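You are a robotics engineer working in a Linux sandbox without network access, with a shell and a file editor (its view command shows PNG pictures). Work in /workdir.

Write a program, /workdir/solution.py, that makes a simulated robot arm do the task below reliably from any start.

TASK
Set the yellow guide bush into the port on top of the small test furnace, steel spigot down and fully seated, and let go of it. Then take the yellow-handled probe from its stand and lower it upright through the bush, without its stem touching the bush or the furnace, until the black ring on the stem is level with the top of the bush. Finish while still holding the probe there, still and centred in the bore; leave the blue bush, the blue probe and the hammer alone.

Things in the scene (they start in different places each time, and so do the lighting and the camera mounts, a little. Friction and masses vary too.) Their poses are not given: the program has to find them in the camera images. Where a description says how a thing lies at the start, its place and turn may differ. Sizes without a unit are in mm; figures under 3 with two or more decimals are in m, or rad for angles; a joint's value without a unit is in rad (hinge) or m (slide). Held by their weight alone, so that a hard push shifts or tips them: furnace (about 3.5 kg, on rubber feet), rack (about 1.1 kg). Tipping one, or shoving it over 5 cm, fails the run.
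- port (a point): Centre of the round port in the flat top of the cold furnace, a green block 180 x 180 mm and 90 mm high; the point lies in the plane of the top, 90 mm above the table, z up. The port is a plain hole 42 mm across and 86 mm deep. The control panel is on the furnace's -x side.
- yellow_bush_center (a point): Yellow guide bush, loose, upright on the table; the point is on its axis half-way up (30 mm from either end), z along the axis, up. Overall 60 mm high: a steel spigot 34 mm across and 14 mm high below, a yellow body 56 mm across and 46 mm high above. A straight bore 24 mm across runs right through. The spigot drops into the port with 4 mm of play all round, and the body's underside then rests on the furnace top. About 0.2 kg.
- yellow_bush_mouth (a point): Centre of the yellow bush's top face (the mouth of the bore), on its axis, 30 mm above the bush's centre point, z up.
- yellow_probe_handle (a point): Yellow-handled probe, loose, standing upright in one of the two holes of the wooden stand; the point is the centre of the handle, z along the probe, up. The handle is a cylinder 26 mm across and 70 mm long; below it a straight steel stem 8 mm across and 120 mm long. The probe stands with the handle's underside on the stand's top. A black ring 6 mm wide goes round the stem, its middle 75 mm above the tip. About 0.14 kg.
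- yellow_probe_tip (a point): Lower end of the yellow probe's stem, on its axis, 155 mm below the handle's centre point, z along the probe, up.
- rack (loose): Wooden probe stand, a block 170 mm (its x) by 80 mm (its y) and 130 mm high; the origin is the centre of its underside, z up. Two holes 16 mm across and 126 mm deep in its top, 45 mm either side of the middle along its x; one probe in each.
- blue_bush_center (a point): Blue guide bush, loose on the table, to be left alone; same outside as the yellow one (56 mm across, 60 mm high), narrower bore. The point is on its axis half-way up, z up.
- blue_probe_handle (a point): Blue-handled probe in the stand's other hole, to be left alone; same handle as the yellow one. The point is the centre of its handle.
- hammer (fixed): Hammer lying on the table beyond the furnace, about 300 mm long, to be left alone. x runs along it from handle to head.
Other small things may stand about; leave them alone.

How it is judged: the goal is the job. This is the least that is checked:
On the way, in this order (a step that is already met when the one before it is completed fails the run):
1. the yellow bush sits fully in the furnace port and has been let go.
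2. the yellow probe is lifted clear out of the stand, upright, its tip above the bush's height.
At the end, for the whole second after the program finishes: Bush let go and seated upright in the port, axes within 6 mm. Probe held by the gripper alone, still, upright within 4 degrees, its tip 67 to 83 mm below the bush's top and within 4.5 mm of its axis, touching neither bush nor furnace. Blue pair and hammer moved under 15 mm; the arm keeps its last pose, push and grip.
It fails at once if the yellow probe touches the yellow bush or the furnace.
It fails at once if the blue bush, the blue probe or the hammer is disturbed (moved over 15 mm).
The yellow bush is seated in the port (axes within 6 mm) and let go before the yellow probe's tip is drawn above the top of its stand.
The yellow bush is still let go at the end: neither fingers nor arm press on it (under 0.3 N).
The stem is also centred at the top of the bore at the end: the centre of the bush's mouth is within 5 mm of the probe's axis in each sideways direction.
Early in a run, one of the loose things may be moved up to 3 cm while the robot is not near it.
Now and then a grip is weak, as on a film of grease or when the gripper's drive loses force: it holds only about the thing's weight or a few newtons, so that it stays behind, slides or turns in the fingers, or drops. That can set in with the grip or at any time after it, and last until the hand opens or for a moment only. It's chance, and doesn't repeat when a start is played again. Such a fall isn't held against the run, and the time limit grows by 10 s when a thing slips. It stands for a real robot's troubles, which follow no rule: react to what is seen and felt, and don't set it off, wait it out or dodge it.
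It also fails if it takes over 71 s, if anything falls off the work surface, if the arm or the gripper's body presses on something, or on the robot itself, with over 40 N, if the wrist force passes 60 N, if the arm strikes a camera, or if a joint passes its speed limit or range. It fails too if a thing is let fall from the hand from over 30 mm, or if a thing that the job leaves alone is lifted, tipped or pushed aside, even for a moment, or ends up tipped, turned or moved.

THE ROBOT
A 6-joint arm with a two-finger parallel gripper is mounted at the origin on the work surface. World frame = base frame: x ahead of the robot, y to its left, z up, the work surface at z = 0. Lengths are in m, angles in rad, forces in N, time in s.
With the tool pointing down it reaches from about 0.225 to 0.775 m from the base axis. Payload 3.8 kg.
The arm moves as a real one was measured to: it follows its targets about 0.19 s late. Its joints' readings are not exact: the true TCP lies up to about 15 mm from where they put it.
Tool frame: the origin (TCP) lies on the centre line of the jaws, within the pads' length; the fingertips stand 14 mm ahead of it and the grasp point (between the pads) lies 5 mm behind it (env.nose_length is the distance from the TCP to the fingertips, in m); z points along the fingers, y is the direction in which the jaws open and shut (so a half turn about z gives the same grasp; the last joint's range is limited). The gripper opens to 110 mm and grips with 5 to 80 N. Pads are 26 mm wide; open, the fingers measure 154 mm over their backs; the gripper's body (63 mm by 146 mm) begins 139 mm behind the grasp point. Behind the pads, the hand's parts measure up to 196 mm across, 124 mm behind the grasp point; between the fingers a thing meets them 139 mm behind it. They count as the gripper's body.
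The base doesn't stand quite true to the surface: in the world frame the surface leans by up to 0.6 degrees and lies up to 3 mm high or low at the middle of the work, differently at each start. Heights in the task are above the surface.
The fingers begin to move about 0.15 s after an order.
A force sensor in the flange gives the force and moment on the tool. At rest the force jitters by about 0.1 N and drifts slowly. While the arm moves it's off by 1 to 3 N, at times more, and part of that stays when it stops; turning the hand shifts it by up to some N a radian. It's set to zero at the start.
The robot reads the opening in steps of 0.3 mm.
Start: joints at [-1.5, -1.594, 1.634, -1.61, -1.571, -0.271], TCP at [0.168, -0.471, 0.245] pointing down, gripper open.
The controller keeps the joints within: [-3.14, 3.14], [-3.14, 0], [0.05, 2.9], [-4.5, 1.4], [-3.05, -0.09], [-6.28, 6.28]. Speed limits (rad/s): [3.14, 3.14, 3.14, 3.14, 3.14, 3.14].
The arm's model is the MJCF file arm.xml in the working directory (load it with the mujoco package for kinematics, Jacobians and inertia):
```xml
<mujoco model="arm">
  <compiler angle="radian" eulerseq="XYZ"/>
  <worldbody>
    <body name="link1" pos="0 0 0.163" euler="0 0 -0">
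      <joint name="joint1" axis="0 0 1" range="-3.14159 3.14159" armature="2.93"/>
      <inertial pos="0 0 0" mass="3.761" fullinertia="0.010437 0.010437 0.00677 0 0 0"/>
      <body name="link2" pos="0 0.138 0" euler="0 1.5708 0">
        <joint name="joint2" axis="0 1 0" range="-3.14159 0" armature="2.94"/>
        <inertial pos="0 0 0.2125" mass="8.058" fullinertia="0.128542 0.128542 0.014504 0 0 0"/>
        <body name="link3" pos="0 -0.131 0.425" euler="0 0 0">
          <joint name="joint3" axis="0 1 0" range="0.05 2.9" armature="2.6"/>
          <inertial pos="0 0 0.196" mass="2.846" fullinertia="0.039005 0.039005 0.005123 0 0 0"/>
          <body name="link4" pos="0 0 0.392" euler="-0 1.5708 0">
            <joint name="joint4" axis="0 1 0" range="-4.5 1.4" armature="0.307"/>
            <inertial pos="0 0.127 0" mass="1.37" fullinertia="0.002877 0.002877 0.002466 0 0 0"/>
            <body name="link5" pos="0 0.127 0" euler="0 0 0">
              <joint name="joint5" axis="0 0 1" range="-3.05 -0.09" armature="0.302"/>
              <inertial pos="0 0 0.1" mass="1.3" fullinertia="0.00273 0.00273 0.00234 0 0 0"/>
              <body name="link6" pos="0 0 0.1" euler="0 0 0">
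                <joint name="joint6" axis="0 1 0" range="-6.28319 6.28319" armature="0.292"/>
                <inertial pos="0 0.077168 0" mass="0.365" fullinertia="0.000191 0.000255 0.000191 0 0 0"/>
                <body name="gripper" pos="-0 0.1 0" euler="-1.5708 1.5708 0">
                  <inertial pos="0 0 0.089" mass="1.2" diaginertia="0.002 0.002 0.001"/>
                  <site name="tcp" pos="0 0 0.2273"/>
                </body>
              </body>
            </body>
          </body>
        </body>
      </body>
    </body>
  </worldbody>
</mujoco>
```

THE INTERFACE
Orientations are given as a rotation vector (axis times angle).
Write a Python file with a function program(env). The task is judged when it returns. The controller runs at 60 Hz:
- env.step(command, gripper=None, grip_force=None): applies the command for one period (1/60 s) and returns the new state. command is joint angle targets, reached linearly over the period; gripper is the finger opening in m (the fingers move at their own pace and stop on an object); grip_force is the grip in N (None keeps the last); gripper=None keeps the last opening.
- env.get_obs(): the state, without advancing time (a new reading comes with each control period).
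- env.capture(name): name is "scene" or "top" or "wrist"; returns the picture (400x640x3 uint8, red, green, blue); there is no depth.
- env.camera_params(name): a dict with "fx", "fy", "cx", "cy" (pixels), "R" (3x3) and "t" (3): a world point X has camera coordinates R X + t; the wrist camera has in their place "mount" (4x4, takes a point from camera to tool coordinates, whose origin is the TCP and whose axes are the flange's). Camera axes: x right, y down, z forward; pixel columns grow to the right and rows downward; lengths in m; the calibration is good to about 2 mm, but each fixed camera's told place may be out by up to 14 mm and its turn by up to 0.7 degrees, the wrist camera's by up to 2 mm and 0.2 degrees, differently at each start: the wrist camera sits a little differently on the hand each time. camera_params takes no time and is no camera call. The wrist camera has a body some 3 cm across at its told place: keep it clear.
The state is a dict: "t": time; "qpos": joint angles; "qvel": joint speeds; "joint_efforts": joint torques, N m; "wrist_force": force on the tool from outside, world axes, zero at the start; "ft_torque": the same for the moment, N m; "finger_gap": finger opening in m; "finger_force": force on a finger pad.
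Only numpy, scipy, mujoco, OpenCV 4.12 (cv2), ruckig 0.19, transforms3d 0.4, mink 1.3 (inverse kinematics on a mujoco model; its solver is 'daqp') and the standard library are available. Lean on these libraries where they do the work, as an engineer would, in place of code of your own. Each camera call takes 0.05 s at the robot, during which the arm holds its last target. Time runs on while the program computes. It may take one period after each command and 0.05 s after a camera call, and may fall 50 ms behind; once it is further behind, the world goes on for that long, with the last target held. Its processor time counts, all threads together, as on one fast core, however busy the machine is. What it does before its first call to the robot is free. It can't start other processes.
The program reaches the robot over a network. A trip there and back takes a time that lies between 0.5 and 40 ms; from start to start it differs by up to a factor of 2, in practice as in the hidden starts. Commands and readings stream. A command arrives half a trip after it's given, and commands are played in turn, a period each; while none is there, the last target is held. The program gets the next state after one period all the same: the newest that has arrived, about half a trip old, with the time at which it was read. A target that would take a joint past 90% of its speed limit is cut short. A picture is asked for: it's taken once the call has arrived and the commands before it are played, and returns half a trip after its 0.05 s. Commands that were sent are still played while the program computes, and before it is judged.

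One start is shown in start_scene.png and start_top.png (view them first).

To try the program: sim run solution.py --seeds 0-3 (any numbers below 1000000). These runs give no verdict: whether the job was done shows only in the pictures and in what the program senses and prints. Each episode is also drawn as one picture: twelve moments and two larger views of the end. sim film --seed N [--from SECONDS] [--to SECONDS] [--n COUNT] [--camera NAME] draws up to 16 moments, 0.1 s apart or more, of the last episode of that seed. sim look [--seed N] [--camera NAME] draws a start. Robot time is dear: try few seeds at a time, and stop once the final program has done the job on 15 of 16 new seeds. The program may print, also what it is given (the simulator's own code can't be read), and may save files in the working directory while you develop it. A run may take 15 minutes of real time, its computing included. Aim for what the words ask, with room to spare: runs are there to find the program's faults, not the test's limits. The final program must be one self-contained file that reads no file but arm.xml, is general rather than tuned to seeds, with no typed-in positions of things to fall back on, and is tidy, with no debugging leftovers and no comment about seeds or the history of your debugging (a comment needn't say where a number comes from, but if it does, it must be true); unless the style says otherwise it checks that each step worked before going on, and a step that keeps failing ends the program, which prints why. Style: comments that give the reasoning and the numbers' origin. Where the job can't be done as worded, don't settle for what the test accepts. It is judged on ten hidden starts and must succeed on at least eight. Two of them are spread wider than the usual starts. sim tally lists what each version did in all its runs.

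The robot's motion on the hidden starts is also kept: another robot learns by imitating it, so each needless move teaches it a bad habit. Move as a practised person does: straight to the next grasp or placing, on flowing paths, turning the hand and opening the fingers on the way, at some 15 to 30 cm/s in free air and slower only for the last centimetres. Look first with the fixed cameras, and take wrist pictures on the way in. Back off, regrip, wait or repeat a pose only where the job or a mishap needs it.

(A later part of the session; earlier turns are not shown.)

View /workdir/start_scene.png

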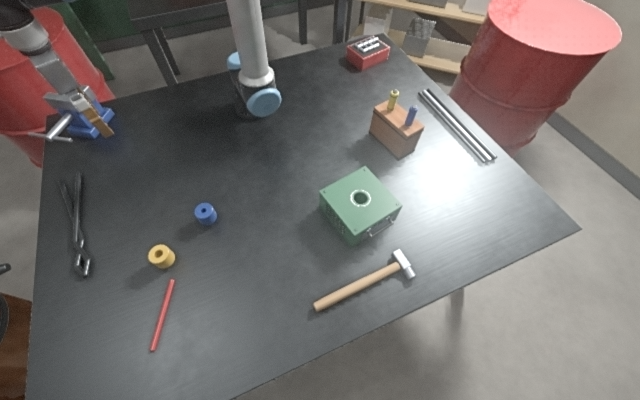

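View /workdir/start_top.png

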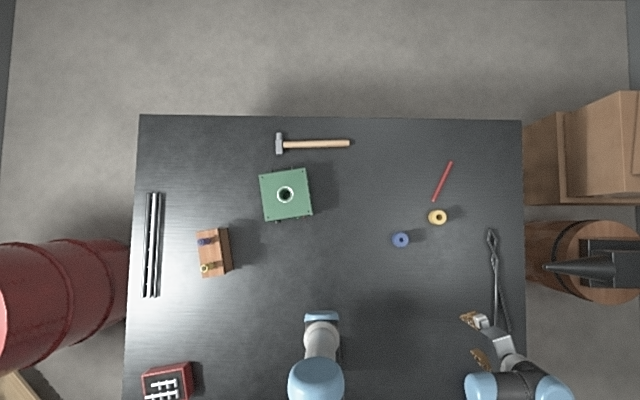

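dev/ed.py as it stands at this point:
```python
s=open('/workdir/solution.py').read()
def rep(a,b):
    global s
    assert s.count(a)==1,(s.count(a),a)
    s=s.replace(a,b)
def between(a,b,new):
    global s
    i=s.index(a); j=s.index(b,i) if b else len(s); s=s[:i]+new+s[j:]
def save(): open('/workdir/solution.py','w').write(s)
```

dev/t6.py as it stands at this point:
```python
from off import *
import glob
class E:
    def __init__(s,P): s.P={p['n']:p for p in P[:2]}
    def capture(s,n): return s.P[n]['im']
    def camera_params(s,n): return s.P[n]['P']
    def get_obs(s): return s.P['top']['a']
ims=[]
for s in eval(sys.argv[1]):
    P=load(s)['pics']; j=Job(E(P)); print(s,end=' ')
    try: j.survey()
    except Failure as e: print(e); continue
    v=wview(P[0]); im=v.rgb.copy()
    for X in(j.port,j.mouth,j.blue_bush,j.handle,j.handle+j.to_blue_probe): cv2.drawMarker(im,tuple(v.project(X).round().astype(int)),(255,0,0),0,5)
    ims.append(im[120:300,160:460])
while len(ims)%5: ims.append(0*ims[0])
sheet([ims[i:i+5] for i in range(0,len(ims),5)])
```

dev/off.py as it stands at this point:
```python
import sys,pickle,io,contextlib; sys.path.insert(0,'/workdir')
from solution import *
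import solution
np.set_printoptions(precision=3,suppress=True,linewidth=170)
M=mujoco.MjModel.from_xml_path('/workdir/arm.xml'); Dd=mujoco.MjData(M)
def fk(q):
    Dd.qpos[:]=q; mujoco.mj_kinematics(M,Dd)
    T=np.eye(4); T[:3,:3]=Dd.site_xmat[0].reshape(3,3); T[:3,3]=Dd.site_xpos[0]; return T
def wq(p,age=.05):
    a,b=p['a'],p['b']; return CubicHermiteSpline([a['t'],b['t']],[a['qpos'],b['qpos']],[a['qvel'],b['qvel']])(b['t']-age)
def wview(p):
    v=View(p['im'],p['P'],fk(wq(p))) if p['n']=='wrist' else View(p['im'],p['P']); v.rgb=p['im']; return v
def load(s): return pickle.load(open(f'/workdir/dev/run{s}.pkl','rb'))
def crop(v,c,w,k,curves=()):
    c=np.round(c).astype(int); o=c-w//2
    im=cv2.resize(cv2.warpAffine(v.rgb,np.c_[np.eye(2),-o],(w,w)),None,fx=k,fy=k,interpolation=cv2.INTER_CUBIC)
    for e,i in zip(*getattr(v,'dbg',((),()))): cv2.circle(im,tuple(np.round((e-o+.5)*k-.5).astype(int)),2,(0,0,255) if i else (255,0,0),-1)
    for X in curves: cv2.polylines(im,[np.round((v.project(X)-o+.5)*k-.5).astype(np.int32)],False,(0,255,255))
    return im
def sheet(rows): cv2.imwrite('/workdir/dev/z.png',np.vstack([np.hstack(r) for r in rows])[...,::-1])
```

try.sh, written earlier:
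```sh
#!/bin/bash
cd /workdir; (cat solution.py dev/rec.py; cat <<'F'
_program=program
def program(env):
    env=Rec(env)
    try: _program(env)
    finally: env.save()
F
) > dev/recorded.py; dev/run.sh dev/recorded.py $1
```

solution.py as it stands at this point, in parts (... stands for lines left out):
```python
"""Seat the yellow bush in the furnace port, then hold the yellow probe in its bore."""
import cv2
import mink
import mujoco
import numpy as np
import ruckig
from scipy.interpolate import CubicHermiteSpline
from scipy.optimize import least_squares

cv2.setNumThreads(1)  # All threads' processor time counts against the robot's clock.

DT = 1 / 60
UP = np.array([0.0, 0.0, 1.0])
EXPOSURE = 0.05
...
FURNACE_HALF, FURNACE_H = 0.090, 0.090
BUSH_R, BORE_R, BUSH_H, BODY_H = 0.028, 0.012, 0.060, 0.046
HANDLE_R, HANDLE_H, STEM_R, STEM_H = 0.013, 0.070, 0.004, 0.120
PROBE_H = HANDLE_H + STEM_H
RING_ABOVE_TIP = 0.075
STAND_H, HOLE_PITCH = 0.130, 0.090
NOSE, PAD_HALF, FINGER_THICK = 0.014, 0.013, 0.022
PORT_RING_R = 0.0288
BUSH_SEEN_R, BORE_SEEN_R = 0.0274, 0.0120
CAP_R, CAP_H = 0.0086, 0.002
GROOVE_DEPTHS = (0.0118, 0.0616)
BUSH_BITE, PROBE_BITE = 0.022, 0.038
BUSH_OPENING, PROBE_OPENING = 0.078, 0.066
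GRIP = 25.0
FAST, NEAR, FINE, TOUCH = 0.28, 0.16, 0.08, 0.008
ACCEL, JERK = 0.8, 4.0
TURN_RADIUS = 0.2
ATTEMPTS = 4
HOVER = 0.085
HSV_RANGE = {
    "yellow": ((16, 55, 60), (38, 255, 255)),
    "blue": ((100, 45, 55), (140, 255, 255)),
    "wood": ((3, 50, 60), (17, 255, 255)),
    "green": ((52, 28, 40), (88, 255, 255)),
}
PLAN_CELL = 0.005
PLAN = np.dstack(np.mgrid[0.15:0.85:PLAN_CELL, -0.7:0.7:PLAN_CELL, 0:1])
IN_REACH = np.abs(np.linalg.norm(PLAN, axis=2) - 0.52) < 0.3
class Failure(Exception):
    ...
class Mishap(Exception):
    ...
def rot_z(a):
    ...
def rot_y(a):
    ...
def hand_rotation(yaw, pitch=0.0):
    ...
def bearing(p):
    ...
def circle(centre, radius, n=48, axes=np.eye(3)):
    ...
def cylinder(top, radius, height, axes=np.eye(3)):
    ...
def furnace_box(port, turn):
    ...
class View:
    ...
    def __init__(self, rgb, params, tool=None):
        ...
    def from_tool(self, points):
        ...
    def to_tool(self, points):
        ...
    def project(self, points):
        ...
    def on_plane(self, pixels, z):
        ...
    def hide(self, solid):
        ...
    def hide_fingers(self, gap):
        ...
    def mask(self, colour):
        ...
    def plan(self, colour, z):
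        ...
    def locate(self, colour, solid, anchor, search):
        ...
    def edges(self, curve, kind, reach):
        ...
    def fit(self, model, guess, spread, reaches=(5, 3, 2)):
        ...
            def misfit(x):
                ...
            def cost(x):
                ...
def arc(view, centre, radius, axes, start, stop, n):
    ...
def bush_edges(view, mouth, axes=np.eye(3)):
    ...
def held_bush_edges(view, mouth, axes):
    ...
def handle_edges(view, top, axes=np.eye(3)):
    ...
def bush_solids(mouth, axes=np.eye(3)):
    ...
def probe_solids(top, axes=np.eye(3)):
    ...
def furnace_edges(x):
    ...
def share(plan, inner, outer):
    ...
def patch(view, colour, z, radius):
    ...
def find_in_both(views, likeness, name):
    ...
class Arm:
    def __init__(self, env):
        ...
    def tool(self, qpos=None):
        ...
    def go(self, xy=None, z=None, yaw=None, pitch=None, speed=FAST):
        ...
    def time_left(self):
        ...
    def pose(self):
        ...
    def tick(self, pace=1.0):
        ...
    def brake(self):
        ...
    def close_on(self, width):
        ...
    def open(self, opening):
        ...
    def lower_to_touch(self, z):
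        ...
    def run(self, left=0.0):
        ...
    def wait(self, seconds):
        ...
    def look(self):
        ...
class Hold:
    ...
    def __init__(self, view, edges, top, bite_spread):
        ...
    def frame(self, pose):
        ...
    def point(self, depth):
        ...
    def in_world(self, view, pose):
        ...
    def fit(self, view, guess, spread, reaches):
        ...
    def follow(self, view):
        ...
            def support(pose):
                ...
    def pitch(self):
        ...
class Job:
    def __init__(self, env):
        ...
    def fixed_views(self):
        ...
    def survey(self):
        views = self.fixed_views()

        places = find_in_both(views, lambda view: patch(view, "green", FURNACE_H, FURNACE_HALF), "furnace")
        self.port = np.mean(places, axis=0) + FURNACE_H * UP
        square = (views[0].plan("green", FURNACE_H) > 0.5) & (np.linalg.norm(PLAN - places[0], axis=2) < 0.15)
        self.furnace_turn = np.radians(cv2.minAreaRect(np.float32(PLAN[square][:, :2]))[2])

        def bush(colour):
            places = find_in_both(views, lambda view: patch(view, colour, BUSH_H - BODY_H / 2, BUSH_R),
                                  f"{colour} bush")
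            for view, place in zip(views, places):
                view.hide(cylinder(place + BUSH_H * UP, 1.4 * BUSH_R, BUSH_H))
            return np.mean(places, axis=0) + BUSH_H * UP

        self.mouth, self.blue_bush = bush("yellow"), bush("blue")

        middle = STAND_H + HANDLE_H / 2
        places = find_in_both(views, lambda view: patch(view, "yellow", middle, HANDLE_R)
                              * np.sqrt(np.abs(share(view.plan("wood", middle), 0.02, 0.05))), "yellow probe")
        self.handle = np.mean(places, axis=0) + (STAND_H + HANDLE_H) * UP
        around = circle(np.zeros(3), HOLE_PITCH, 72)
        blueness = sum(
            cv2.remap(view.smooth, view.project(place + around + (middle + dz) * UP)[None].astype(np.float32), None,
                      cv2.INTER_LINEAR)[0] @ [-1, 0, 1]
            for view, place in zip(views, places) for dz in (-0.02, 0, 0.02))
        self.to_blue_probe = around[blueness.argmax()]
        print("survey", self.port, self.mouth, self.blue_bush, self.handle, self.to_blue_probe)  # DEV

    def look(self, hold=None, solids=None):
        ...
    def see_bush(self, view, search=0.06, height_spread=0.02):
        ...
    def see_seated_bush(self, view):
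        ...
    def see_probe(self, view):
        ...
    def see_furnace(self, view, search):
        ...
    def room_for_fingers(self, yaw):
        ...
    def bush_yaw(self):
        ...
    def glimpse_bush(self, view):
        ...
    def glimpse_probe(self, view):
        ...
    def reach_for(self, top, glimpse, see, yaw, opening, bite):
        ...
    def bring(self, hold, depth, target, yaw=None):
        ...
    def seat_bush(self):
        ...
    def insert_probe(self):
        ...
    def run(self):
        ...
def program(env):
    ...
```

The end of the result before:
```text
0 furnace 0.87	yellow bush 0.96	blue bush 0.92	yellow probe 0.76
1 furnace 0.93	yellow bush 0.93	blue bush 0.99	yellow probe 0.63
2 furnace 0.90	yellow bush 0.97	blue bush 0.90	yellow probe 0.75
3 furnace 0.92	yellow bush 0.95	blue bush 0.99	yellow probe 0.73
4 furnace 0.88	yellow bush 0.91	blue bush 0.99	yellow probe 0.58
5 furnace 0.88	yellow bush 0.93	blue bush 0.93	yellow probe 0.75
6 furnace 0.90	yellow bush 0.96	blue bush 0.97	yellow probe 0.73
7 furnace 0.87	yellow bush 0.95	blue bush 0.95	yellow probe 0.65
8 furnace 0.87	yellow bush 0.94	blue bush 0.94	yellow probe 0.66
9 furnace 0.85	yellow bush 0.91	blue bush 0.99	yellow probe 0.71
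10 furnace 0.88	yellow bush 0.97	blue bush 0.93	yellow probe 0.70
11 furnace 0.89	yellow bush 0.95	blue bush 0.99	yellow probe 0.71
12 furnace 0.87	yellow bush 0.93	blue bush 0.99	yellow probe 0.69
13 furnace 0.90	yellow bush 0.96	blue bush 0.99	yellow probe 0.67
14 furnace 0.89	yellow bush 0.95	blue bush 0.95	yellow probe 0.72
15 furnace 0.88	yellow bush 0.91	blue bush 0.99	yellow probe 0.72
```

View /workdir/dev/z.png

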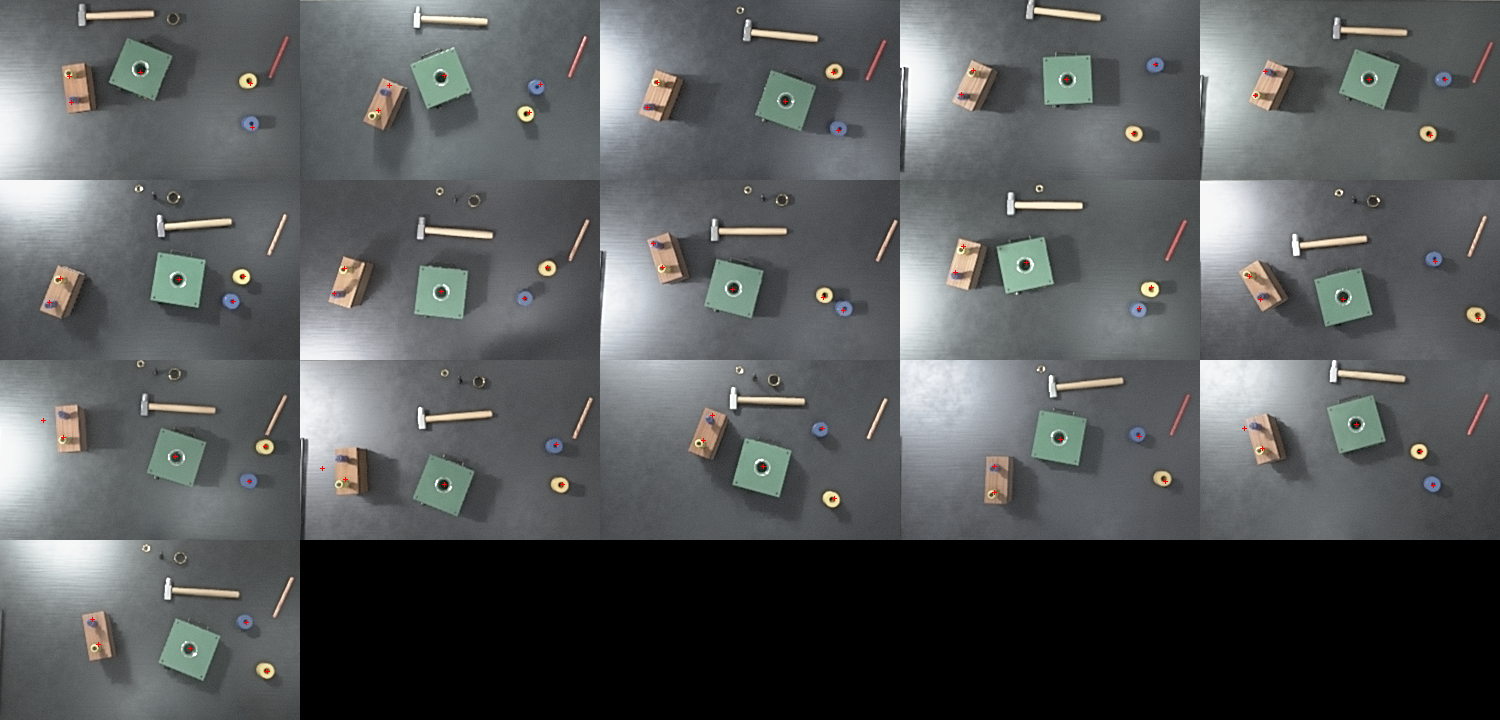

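```bash
cd /workdir/dev; python - <<'E'
from ed import *
between('        places = find_in_both(views, lambda view: patch(view, "yellow", middle','        print("survey"','''        on_wood = {view: share(view.plan("wood", STAND_H), 0.02, 0.04) for view in views}
        places = find_in_both(
            views, lambda view: patch(view, "yellow", middle, HANDLE_R) * (on_wood[view] > 0.2), "yellow probe")
        self.handle = np.mean(places, axis=0) + (STAND_H + HANDLE_H) * UP

        around = circle(np.zeros(3), HOLE_PITCH, 72)
        evidence = 0
        for view, place in zip(views, places):
            pixels = np.float32([view.project(place + around + (middle + dz) * UP) for dz in (-0.02, 0, 0.02)])
            rgb = cv2.remap(view.smooth, pixels, None, cv2.INTER_LINEAR).mean(0)
            cells = (place + around - PLAN[0, 0])[:, :2].T / PLAN_CELL
            evidence += 6 * rgb[:, 2] / (rgb.sum(1) + 1) + map_coordinates(on_wood[view], cells, order=1)
        self.to_blue_probe = around[evidence.argmax()]
''')
rep('from scipy.optimize','from scipy.ndimage import map_coordinates\nfrom scipy.optimize')
save()
E
cd ..; python dev/t6.py "range(16)" | grep -v survey | paste - - - - | sed -E 's/(\.[0-9]{2})[0-9]+/\1/g' | cut -f4 | xargs; dev/try.sh 16-25 > dev/o.txt; grep -vE "look|fit|furnace 0|bush 0|probe 0|survey|printed|drawn" dev/o.txt
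```

View /workdir/dev/z.png

```text
yellow probe 0.90 yellow probe 0.84 yellow probe 0.86 yellow probe 0.87 yellow probe 0.90 yellow probe 0.84 yellow probe 0.92 yellow probe 0.86 yellow probe 0.88 yellow probe 0.85 yellow probe 0.87 yellow probe 0.82 yellow probe 0.86 yellow probe 0.82 yellow probe 0.86 yellow probe 0.84
seed 16: ran (16.52 s, 0.12 s of it while the program computed)
  peaks (forces smoothed over 0.04 s; joint_speed as a share of its limit): {'wrist_N': 9.69, 'joint_speed': 0.24}
    grip 3.6083 0.053184 24.999635201739938
    touch 7.325 -1.7681340542313462
    grip 11.1417 0.023545 24.99437279451513
    error [-0.46493299 -0.21165291  0.09320386]
    Done.
seed 17: ran (18.07 s, 0.07 s of it while the program computed)
  peaks (forces smoothed over 0.04 s; joint_speed as a share of its limit): {'wrist_N': 10.08, 'joint_speed': 0.22}
    grip 3.9083 0.053738 24.99857397436415
    touch 8.325 -2.0489847730185695
    grip 12.4417 0.023545 24.987809722442762
    error [-0.42251209 -0.16858505  0.17783573]
    Done.
seed 18: ran (17.06 s, 0.07 s of it while the program computed)
  peaks (forces smoothed over 0.04 s; joint_speed as a share of its limit): {'wrist_N': 12.59, 'joint_speed': 0.21}
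    grip 3.7 0.053738 24.99822733310978
    touch 7.5167 -2.0326385338603483
    grip 11.525 0.023545 24.996839099479757
    error [-0.25531272 -0.14410165  0.07255422]
    Done.
seed 19: ran (18.47 s, 0.21 s of it while the program computed)
  peaks (forces smoothed over 0.04 s; joint_speed as a share of its limit): {'wrist_N': 8.11, 'joint_speed': 0.21}
    grip 3.4583 0.052907 24.99968619078811
    touch 8.2667 -1.3643858684595638
    grip 12.6 0.023545 24.99678893634041
    error [ 0.04154357 -0.02254313  0.00135814]
    Done.
seed 20: ran (17.99 s, 0.12 s of it while the program computed)
  peaks (forces smoothed over 0.04 s; joint_speed as a share of its limit): {'wrist_N': 11.44, 'joint_speed': 0.22}
    grip 3.9417 0.054292 24.992323782043968
    touch 7.425 0.15056104860097785
    grip 11.9083 0.023545 24.986555272571422
    error [-0.50318539 -0.14634939  0.10592953]
    Done.
seed 21: ran (17.83 s, 0.07 s of it while the program computed)
  peaks (forces smoothed over 0.04 s; joint_speed as a share of its limit): {'wrist_N': 8.43, 'joint_speed': 0.23}
    grip 3.2583 0.054015 24.991937593113107
    touch 7.075 -1.613881301928799
    grip 11.7083 0.022991 24.99989571803979
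    error [-0.26743665 -0.28874537  0.11695857]
    Done.
seed 22: ran (1.48 s, 0.07 s of it while the program computed)
  peaks (forces smoothed over 0.04 s; joint_speed as a share of its limit): {'wrist_N': 0.02, 'joint_speed': 0.0}
    Stopped: the fixed cameras don't show the yellow probe
seed 23: ran (18.02 s, 0.13 s of it while the program computed)
  peaks (forces smoothed over 0.04 s; joint_speed as a share of its limit): {'wrist_N': 9.07, 'joint_speed': 0.23}
    grip 3.575 0.054292 24.98891495124937
    touch 7.85 -0.2591570138681526
    grip 12.125 0.023545 24.996798032166794
    error [-0.51469572 -0.5029182   0.11965708]
    Done.
seed 24: ran (17.61 s, 0.07 s of it while the program computed)
  peaks (forces smoothed over 0.04 s; joint_speed as a share of its limit): {'wrist_N': 8.55, 'joint_speed': 0.3}
    grip 3.7583 0.053738 24.965376387805804
    touch 7.5583 -0.8594858461462018
    grip 11.8417 0.023545 24.99818408438273
    error [-0.11977904  0.11738296  0.19361634]
    Done.
seed 25: ran (16.72 s, 0.07 s of it while the program computed)
  peaks (forces smoothed over 0.04 s; joint_speed as a share of its limit): {'wrist_N': 8.72, 'joint_speed': 0.22}
    grip 3.1583 0.053184 24.982441758235012
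    touch 7.3583 -1.6621579808579061
    grip 11.2667 0.023545 24.989597854391832
    error [-0.19588437  0.0431452  -0.07851704]
    Done.
10 run
```

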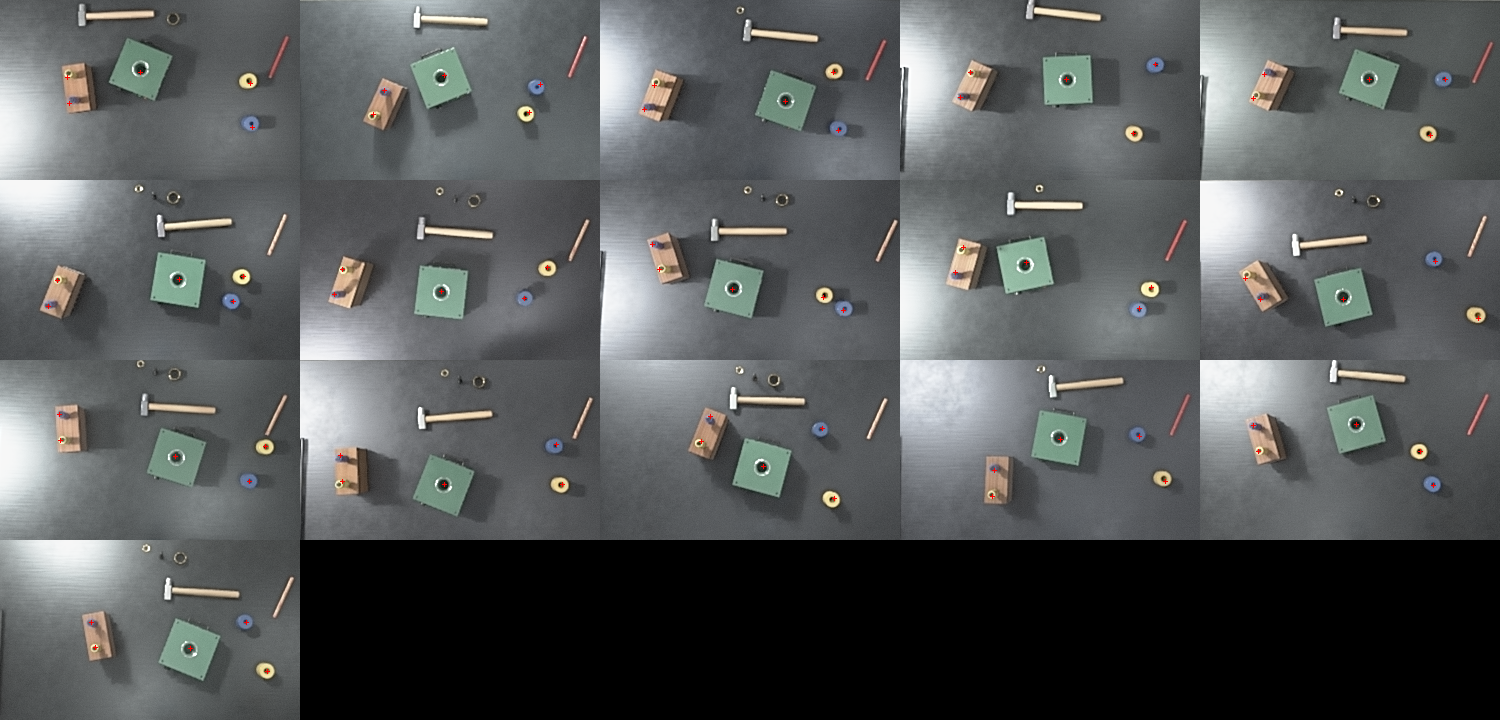

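```bash
cd /workdir; awk '/^seed (19|21):/{p=1} /^seed (20|22):/{p=0} p' dev/o.txt; grep -E "furnace 0|bush 0|probe 0" dev/o.txt | paste - - - - | sed -E 's/(\.[0-9]{2})[0-9]+/\1/g'; grep -E "^seed.*ran|fit" dev/o.txt | awk '/^seed/{s=$2} /fit/{if($(NF-2)/$(NF-1)<0.66)print s,$0}'; cat > dev/t8.py <<'E'
from off import *
rows=[]
for p in load(22)['pics'][:2]:
    v=wview(p); rows.append([cv2.resize(i,None,fx=1.5,fy=1.5) for i in(p['im'],np.dstack([v.mask('yellow')|v.mask('wood'),v.mask('yellow')|v.mask('green'),v.mask('blue')]))])
sheet(rows)
for s in range(10,26):
    L=load(s)['log']; f=np.array([(o['t'],o['finger_force']) for i,(_,g,o) in enumerate(L) if g==0 and L[i-28][1]==0])
    if len(f): print(s,f[f[:,1].argmin()],(f[:,1]<20).sum())
E
python dev/t8.py
```

View /workdir/dev/z.png

```text
seed 19: ran (18.47 s, 0.21 s of it while the program computed)
  peaks (forces smoothed over 0.04 s; joint_speed as a share of its limit): {'wrist_N': 8.11, 'joint_speed': 0.21}
  printed:
    furnace 0.88154054
    yellow bush 0.9463513
    blue bush 0.99839437
    yellow probe 0.85423446
    survey [0.60723361 0.13293569 0.09      ] [ 0.44402778 -0.23763889  0.06      ] [ 0.58929348 -0.26597826  0.06      ] [0.36083333 0.41947917 0.2       ] [0.0886327  0.01562834 0.        ]
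     look t=1.64 [ 362.6 -307.9  174.8]
     look t=2.24 [ 443.9 -244.   126.3]
       fit [ 447.3 -244.6   59.1] 66 72 72
    grip 3.4583 0.052907 24.99968619078811
     look t=3.52 [ 447.4 -244.6   37.5]
       fit [ 1.3  1.5 22.  -9.9] 54 88 88
     look t=5.73 [574.9  50.8 173. ]
       fit [ 1.2  1.3 22.3 -5.6] 65 88 88
       fit [ 580.6  135.2   96.7 1240.1] 71 127 160
     look t=6.01 [596.5 102.6 172.9]
       fit [ 1.1  1.3 22.5 -6.9] 62 88 88
       fit [ 580.8  133.1   96.  1247.6] 73 100 160
     look t=6.75 [584.4 132.  159.4]
       fit [ 1.   1.1 22.9 -4. ] 65 88 88
       fit [ 580.4  131.5   95.9 1244.5] 85 97 160
    touch 8.2667 -1.3643858684595638
     look t=8.33 [581.5 130.6 117.6]
       fit [ 0.9  1.1 23.2 -8.7] 60 88 88
     look t=9.14 [581.8 130.6 162.1]
       fit [580.1 131.4 141.9] 63 72 72
     look t=10.57 [428.  333.  283.4]
     look t=11.17 [367.7 407.9 270.7]
       fit [369.4 407.3 205.9] 45 56 56
    grip 12.6 0.023545 24.99678893634041
     look t=12.66 [369.4 407.3 168.2]
       fit [ -0.    1.   38.1 -26.7] 47 56 56
     look t=14.77 [527.5 196.3 332.9]
       fit [ -0.1   1.   38.2 -27.3] 48 56 56
       fit [585.4 128.2 141.9] 47 72 72
     look t=15.22 [576.6 131.9 324.9]
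       fit [ -0.1   1.   32.9 -25.1] 33 56 56
       fit [ -0.1   1.   32.9 -24.2] 43 56 56
       fit [ -0.1   1.   32.8 -26.1] 43 56 56
       fit [ -0.1   0.9  32.9 -24.1] 43 56 56
       fit [ -0.1   0.9  32.9 -24.3] 43 56 56
       fit [581.6 130.7 141.9] 53 61 72
     look t=16.09 [579.6 128.3 274.7]
       fit [ -0.1   0.9  32.9 -24.6] 43 56 56
       fit [581.  131.3 141.9] 48 51 72
     look t=17.11 [578.8 129.  223.9]
       fit [ -0.1   0.9  33.  -24.5] 39 56 56
       fit [580.8 131.4 141.9] 36 38 72
    error [ 0.04154357 -0.02254313  0.00135814]
    Done.
seed 21: ran (17.83 s, 0.07 s of it while the program computed)
  peaks (forces smoothed over 0.04 s; joint_speed as a share of its limit): {'wrist_N': 8.43, 'joint_speed': 0.23}
  printed:
    furnace 0.86776674
    yellow bush 0.97071606
    blue bush 0.99955946
    yellow probe 0.64295053
    survey [ 0.43622309 -0.05897555  0.09      ] [ 0.4398587  -0.28009783  0.06      ] [ 0.62597826 -0.3036413   0.06      ] [0.49505 0.39465 0.2    ] [-0.08693332  0.02329371  0.        ]
     look t=1.54 [ 353.  -342.3  177.2]
     look t=2.14 [ 441.1 -281.   126.4]
       fit [ 444.8 -282.9   67.9] 72 72 72
    grip 3.2583 0.054015 24.991937593113107
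     look t=3.32 [ 444.9 -283.    46.3]
       fit [  0.1  -0.2  21.8 -15.6] 62 88 88
     look t=4.84 [ 440.4 -149.3  172.9]
       fit [  0.1  -0.4  19.3 -12.2] 65 88 88
       fit [ 459.3  -63.7   98.3 1267.9] 83 96 160
     look t=5.51 [455.4 -63.7 163.4]
       fit [-0.  -0.4 19.1 -8.7] 62 88 88
       fit [ 462.1  -63.6   98.7 1269.2] 93 98 160
    touch 7.075 -1.613881301928799
     look t=7.13 [461.9 -63.1 124. ]
       fit [-0.1 -0.4 19.5  2.3] 53 88 88
     look t=7.92 [462.2 -63.3 164.7]
       fit [462.8 -63.5 144.7] 55 72 72
     look t=9.68 [488.  282.8 288. ]
     look t=10.28 [494.3 380.2 274.5]
       fit [496.1 383.5 208.7] 40 56 56
    grip 11.7083 0.022991 24.99989571803979
     look t=11.78 [496.1 383.6 171. ]
       fit [-0.1 -0.4 37.5 -5.1] 41 56 56
     look t=14.25 [469.1  17.9 335.7]
       fit [-0.  -0.3 37.3 -5.8] 47 56 56
       fit [464.7 -63.4 144.7] 67 72 72
     look t=14.71 [464.1 -56.9 327.7]
       fit [ 0.  -0.3 37.1 -5.7] 44 56 56
       fit [462.9 -63.4 144.7] 51 60 72
     look t=15.53 [462.3 -63.3 272.6]
       fit [ 0.1 -0.3 36.9 -7.1] 45 56 56
       fit [462.9 -63.4 144.7] 44 50 72
     look t=16.53 [462.  -63.3 222.9]
       fit [ 0.1 -0.3 37.  -5.5] 46 56 56
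       fit [462.8 -63.2 144.7] 33 38 72
    error [-0.26743665 -0.28874537  0.11695857]
    Done.
    furnace 0.91	    yellow bush 0.94	    blue bush 0.99	    yellow probe 0.86
    furnace 0.87	    yellow bush 0.97	    blue bush 0.96	    yellow probe 0.87
    furnace 0.86	    yellow bush 0.96	    blue bush 0.97	    yellow probe 0.83
    furnace 0.88	    yellow bush 0.94	    blue bush 0.99	    yellow probe 0.85
    furnace 0.90	    yellow bush 0.97	    blue bush 0.94	    yellow probe 0.88
    furnace 0.86	    yellow bush 0.97	    blue bush 0.99	    yellow probe 0.64
    furnace 0.92	    yellow bush 0.96	    blue bush 0.95	    yellow probe 0.03
    furnace 0.91	    yellow bush 0.98	    blue bush 0.97	    yellow probe 0.87
    furnace 0.87	    yellow bush 0.97	    blue bush 0.99	    yellow probe 0.85
    furnace 0.89	    yellow bush 0.93	    blue bush 0.90	    yellow probe 0.72
17:        fit [-0.4  0.1 21.8 -7. ] 49 88 88
17:        fit [ 519.7  -14.3   95.8 1486. ] 36 91 160
17:        fit [ -0.4   0.4  21.6 -13.6] 57 88 88
17:        fit [ -0.3   0.3  21.4 -16.5] 53 88 88
17:        fit [ -0.4   0.5  21.3 -34.7] 51 88 88
19:        fit [ 1.3  1.5 22.  -9.9] 54 88 88
19:        fit [ 580.6  135.2   96.7 1240.1] 71 127 160
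19:        fit [585.4 128.2 141.9] 47 72 72
19:        fit [ -0.1   1.   32.9 -25.1] 33 56 56
20:        fit [-0.5  0.  21.6 -3.3] 57 88 88
20:        fit [476.5 351.3 206.2] 34 56 56
21:        fit [-0.1 -0.4 19.5  2.3] 53 88 88
23:        fit [ -0.6  -0.3  21.5 -11.9] 57 88 88
24:        fit [  0.1   1.6  20.5 -26.5] 56 88 88
24:        fit [490.3 246.8 203.4] 36 56 56
10 [ 7.583 24.992] 0
11 [ 3.4   24.973] 0
12 [ 3.6   24.984] 0
13 [ 7.617 24.984] 0
14 [ 3.95  24.983] 0
15 [15.8   24.999] 0
16 [ 5.842 24.986] 0
17 [13.567 24.987] 0
18 [12.9   21.845] 0
19 [14.883 11.056] 5
20 [ 4.483 24.981] 0
21 [ 4.1   22.706] 0
23 [ 6.517 24.976] 0
24 [ 4.008 24.953] 0
25 [ 7.358 24.975] 0
```

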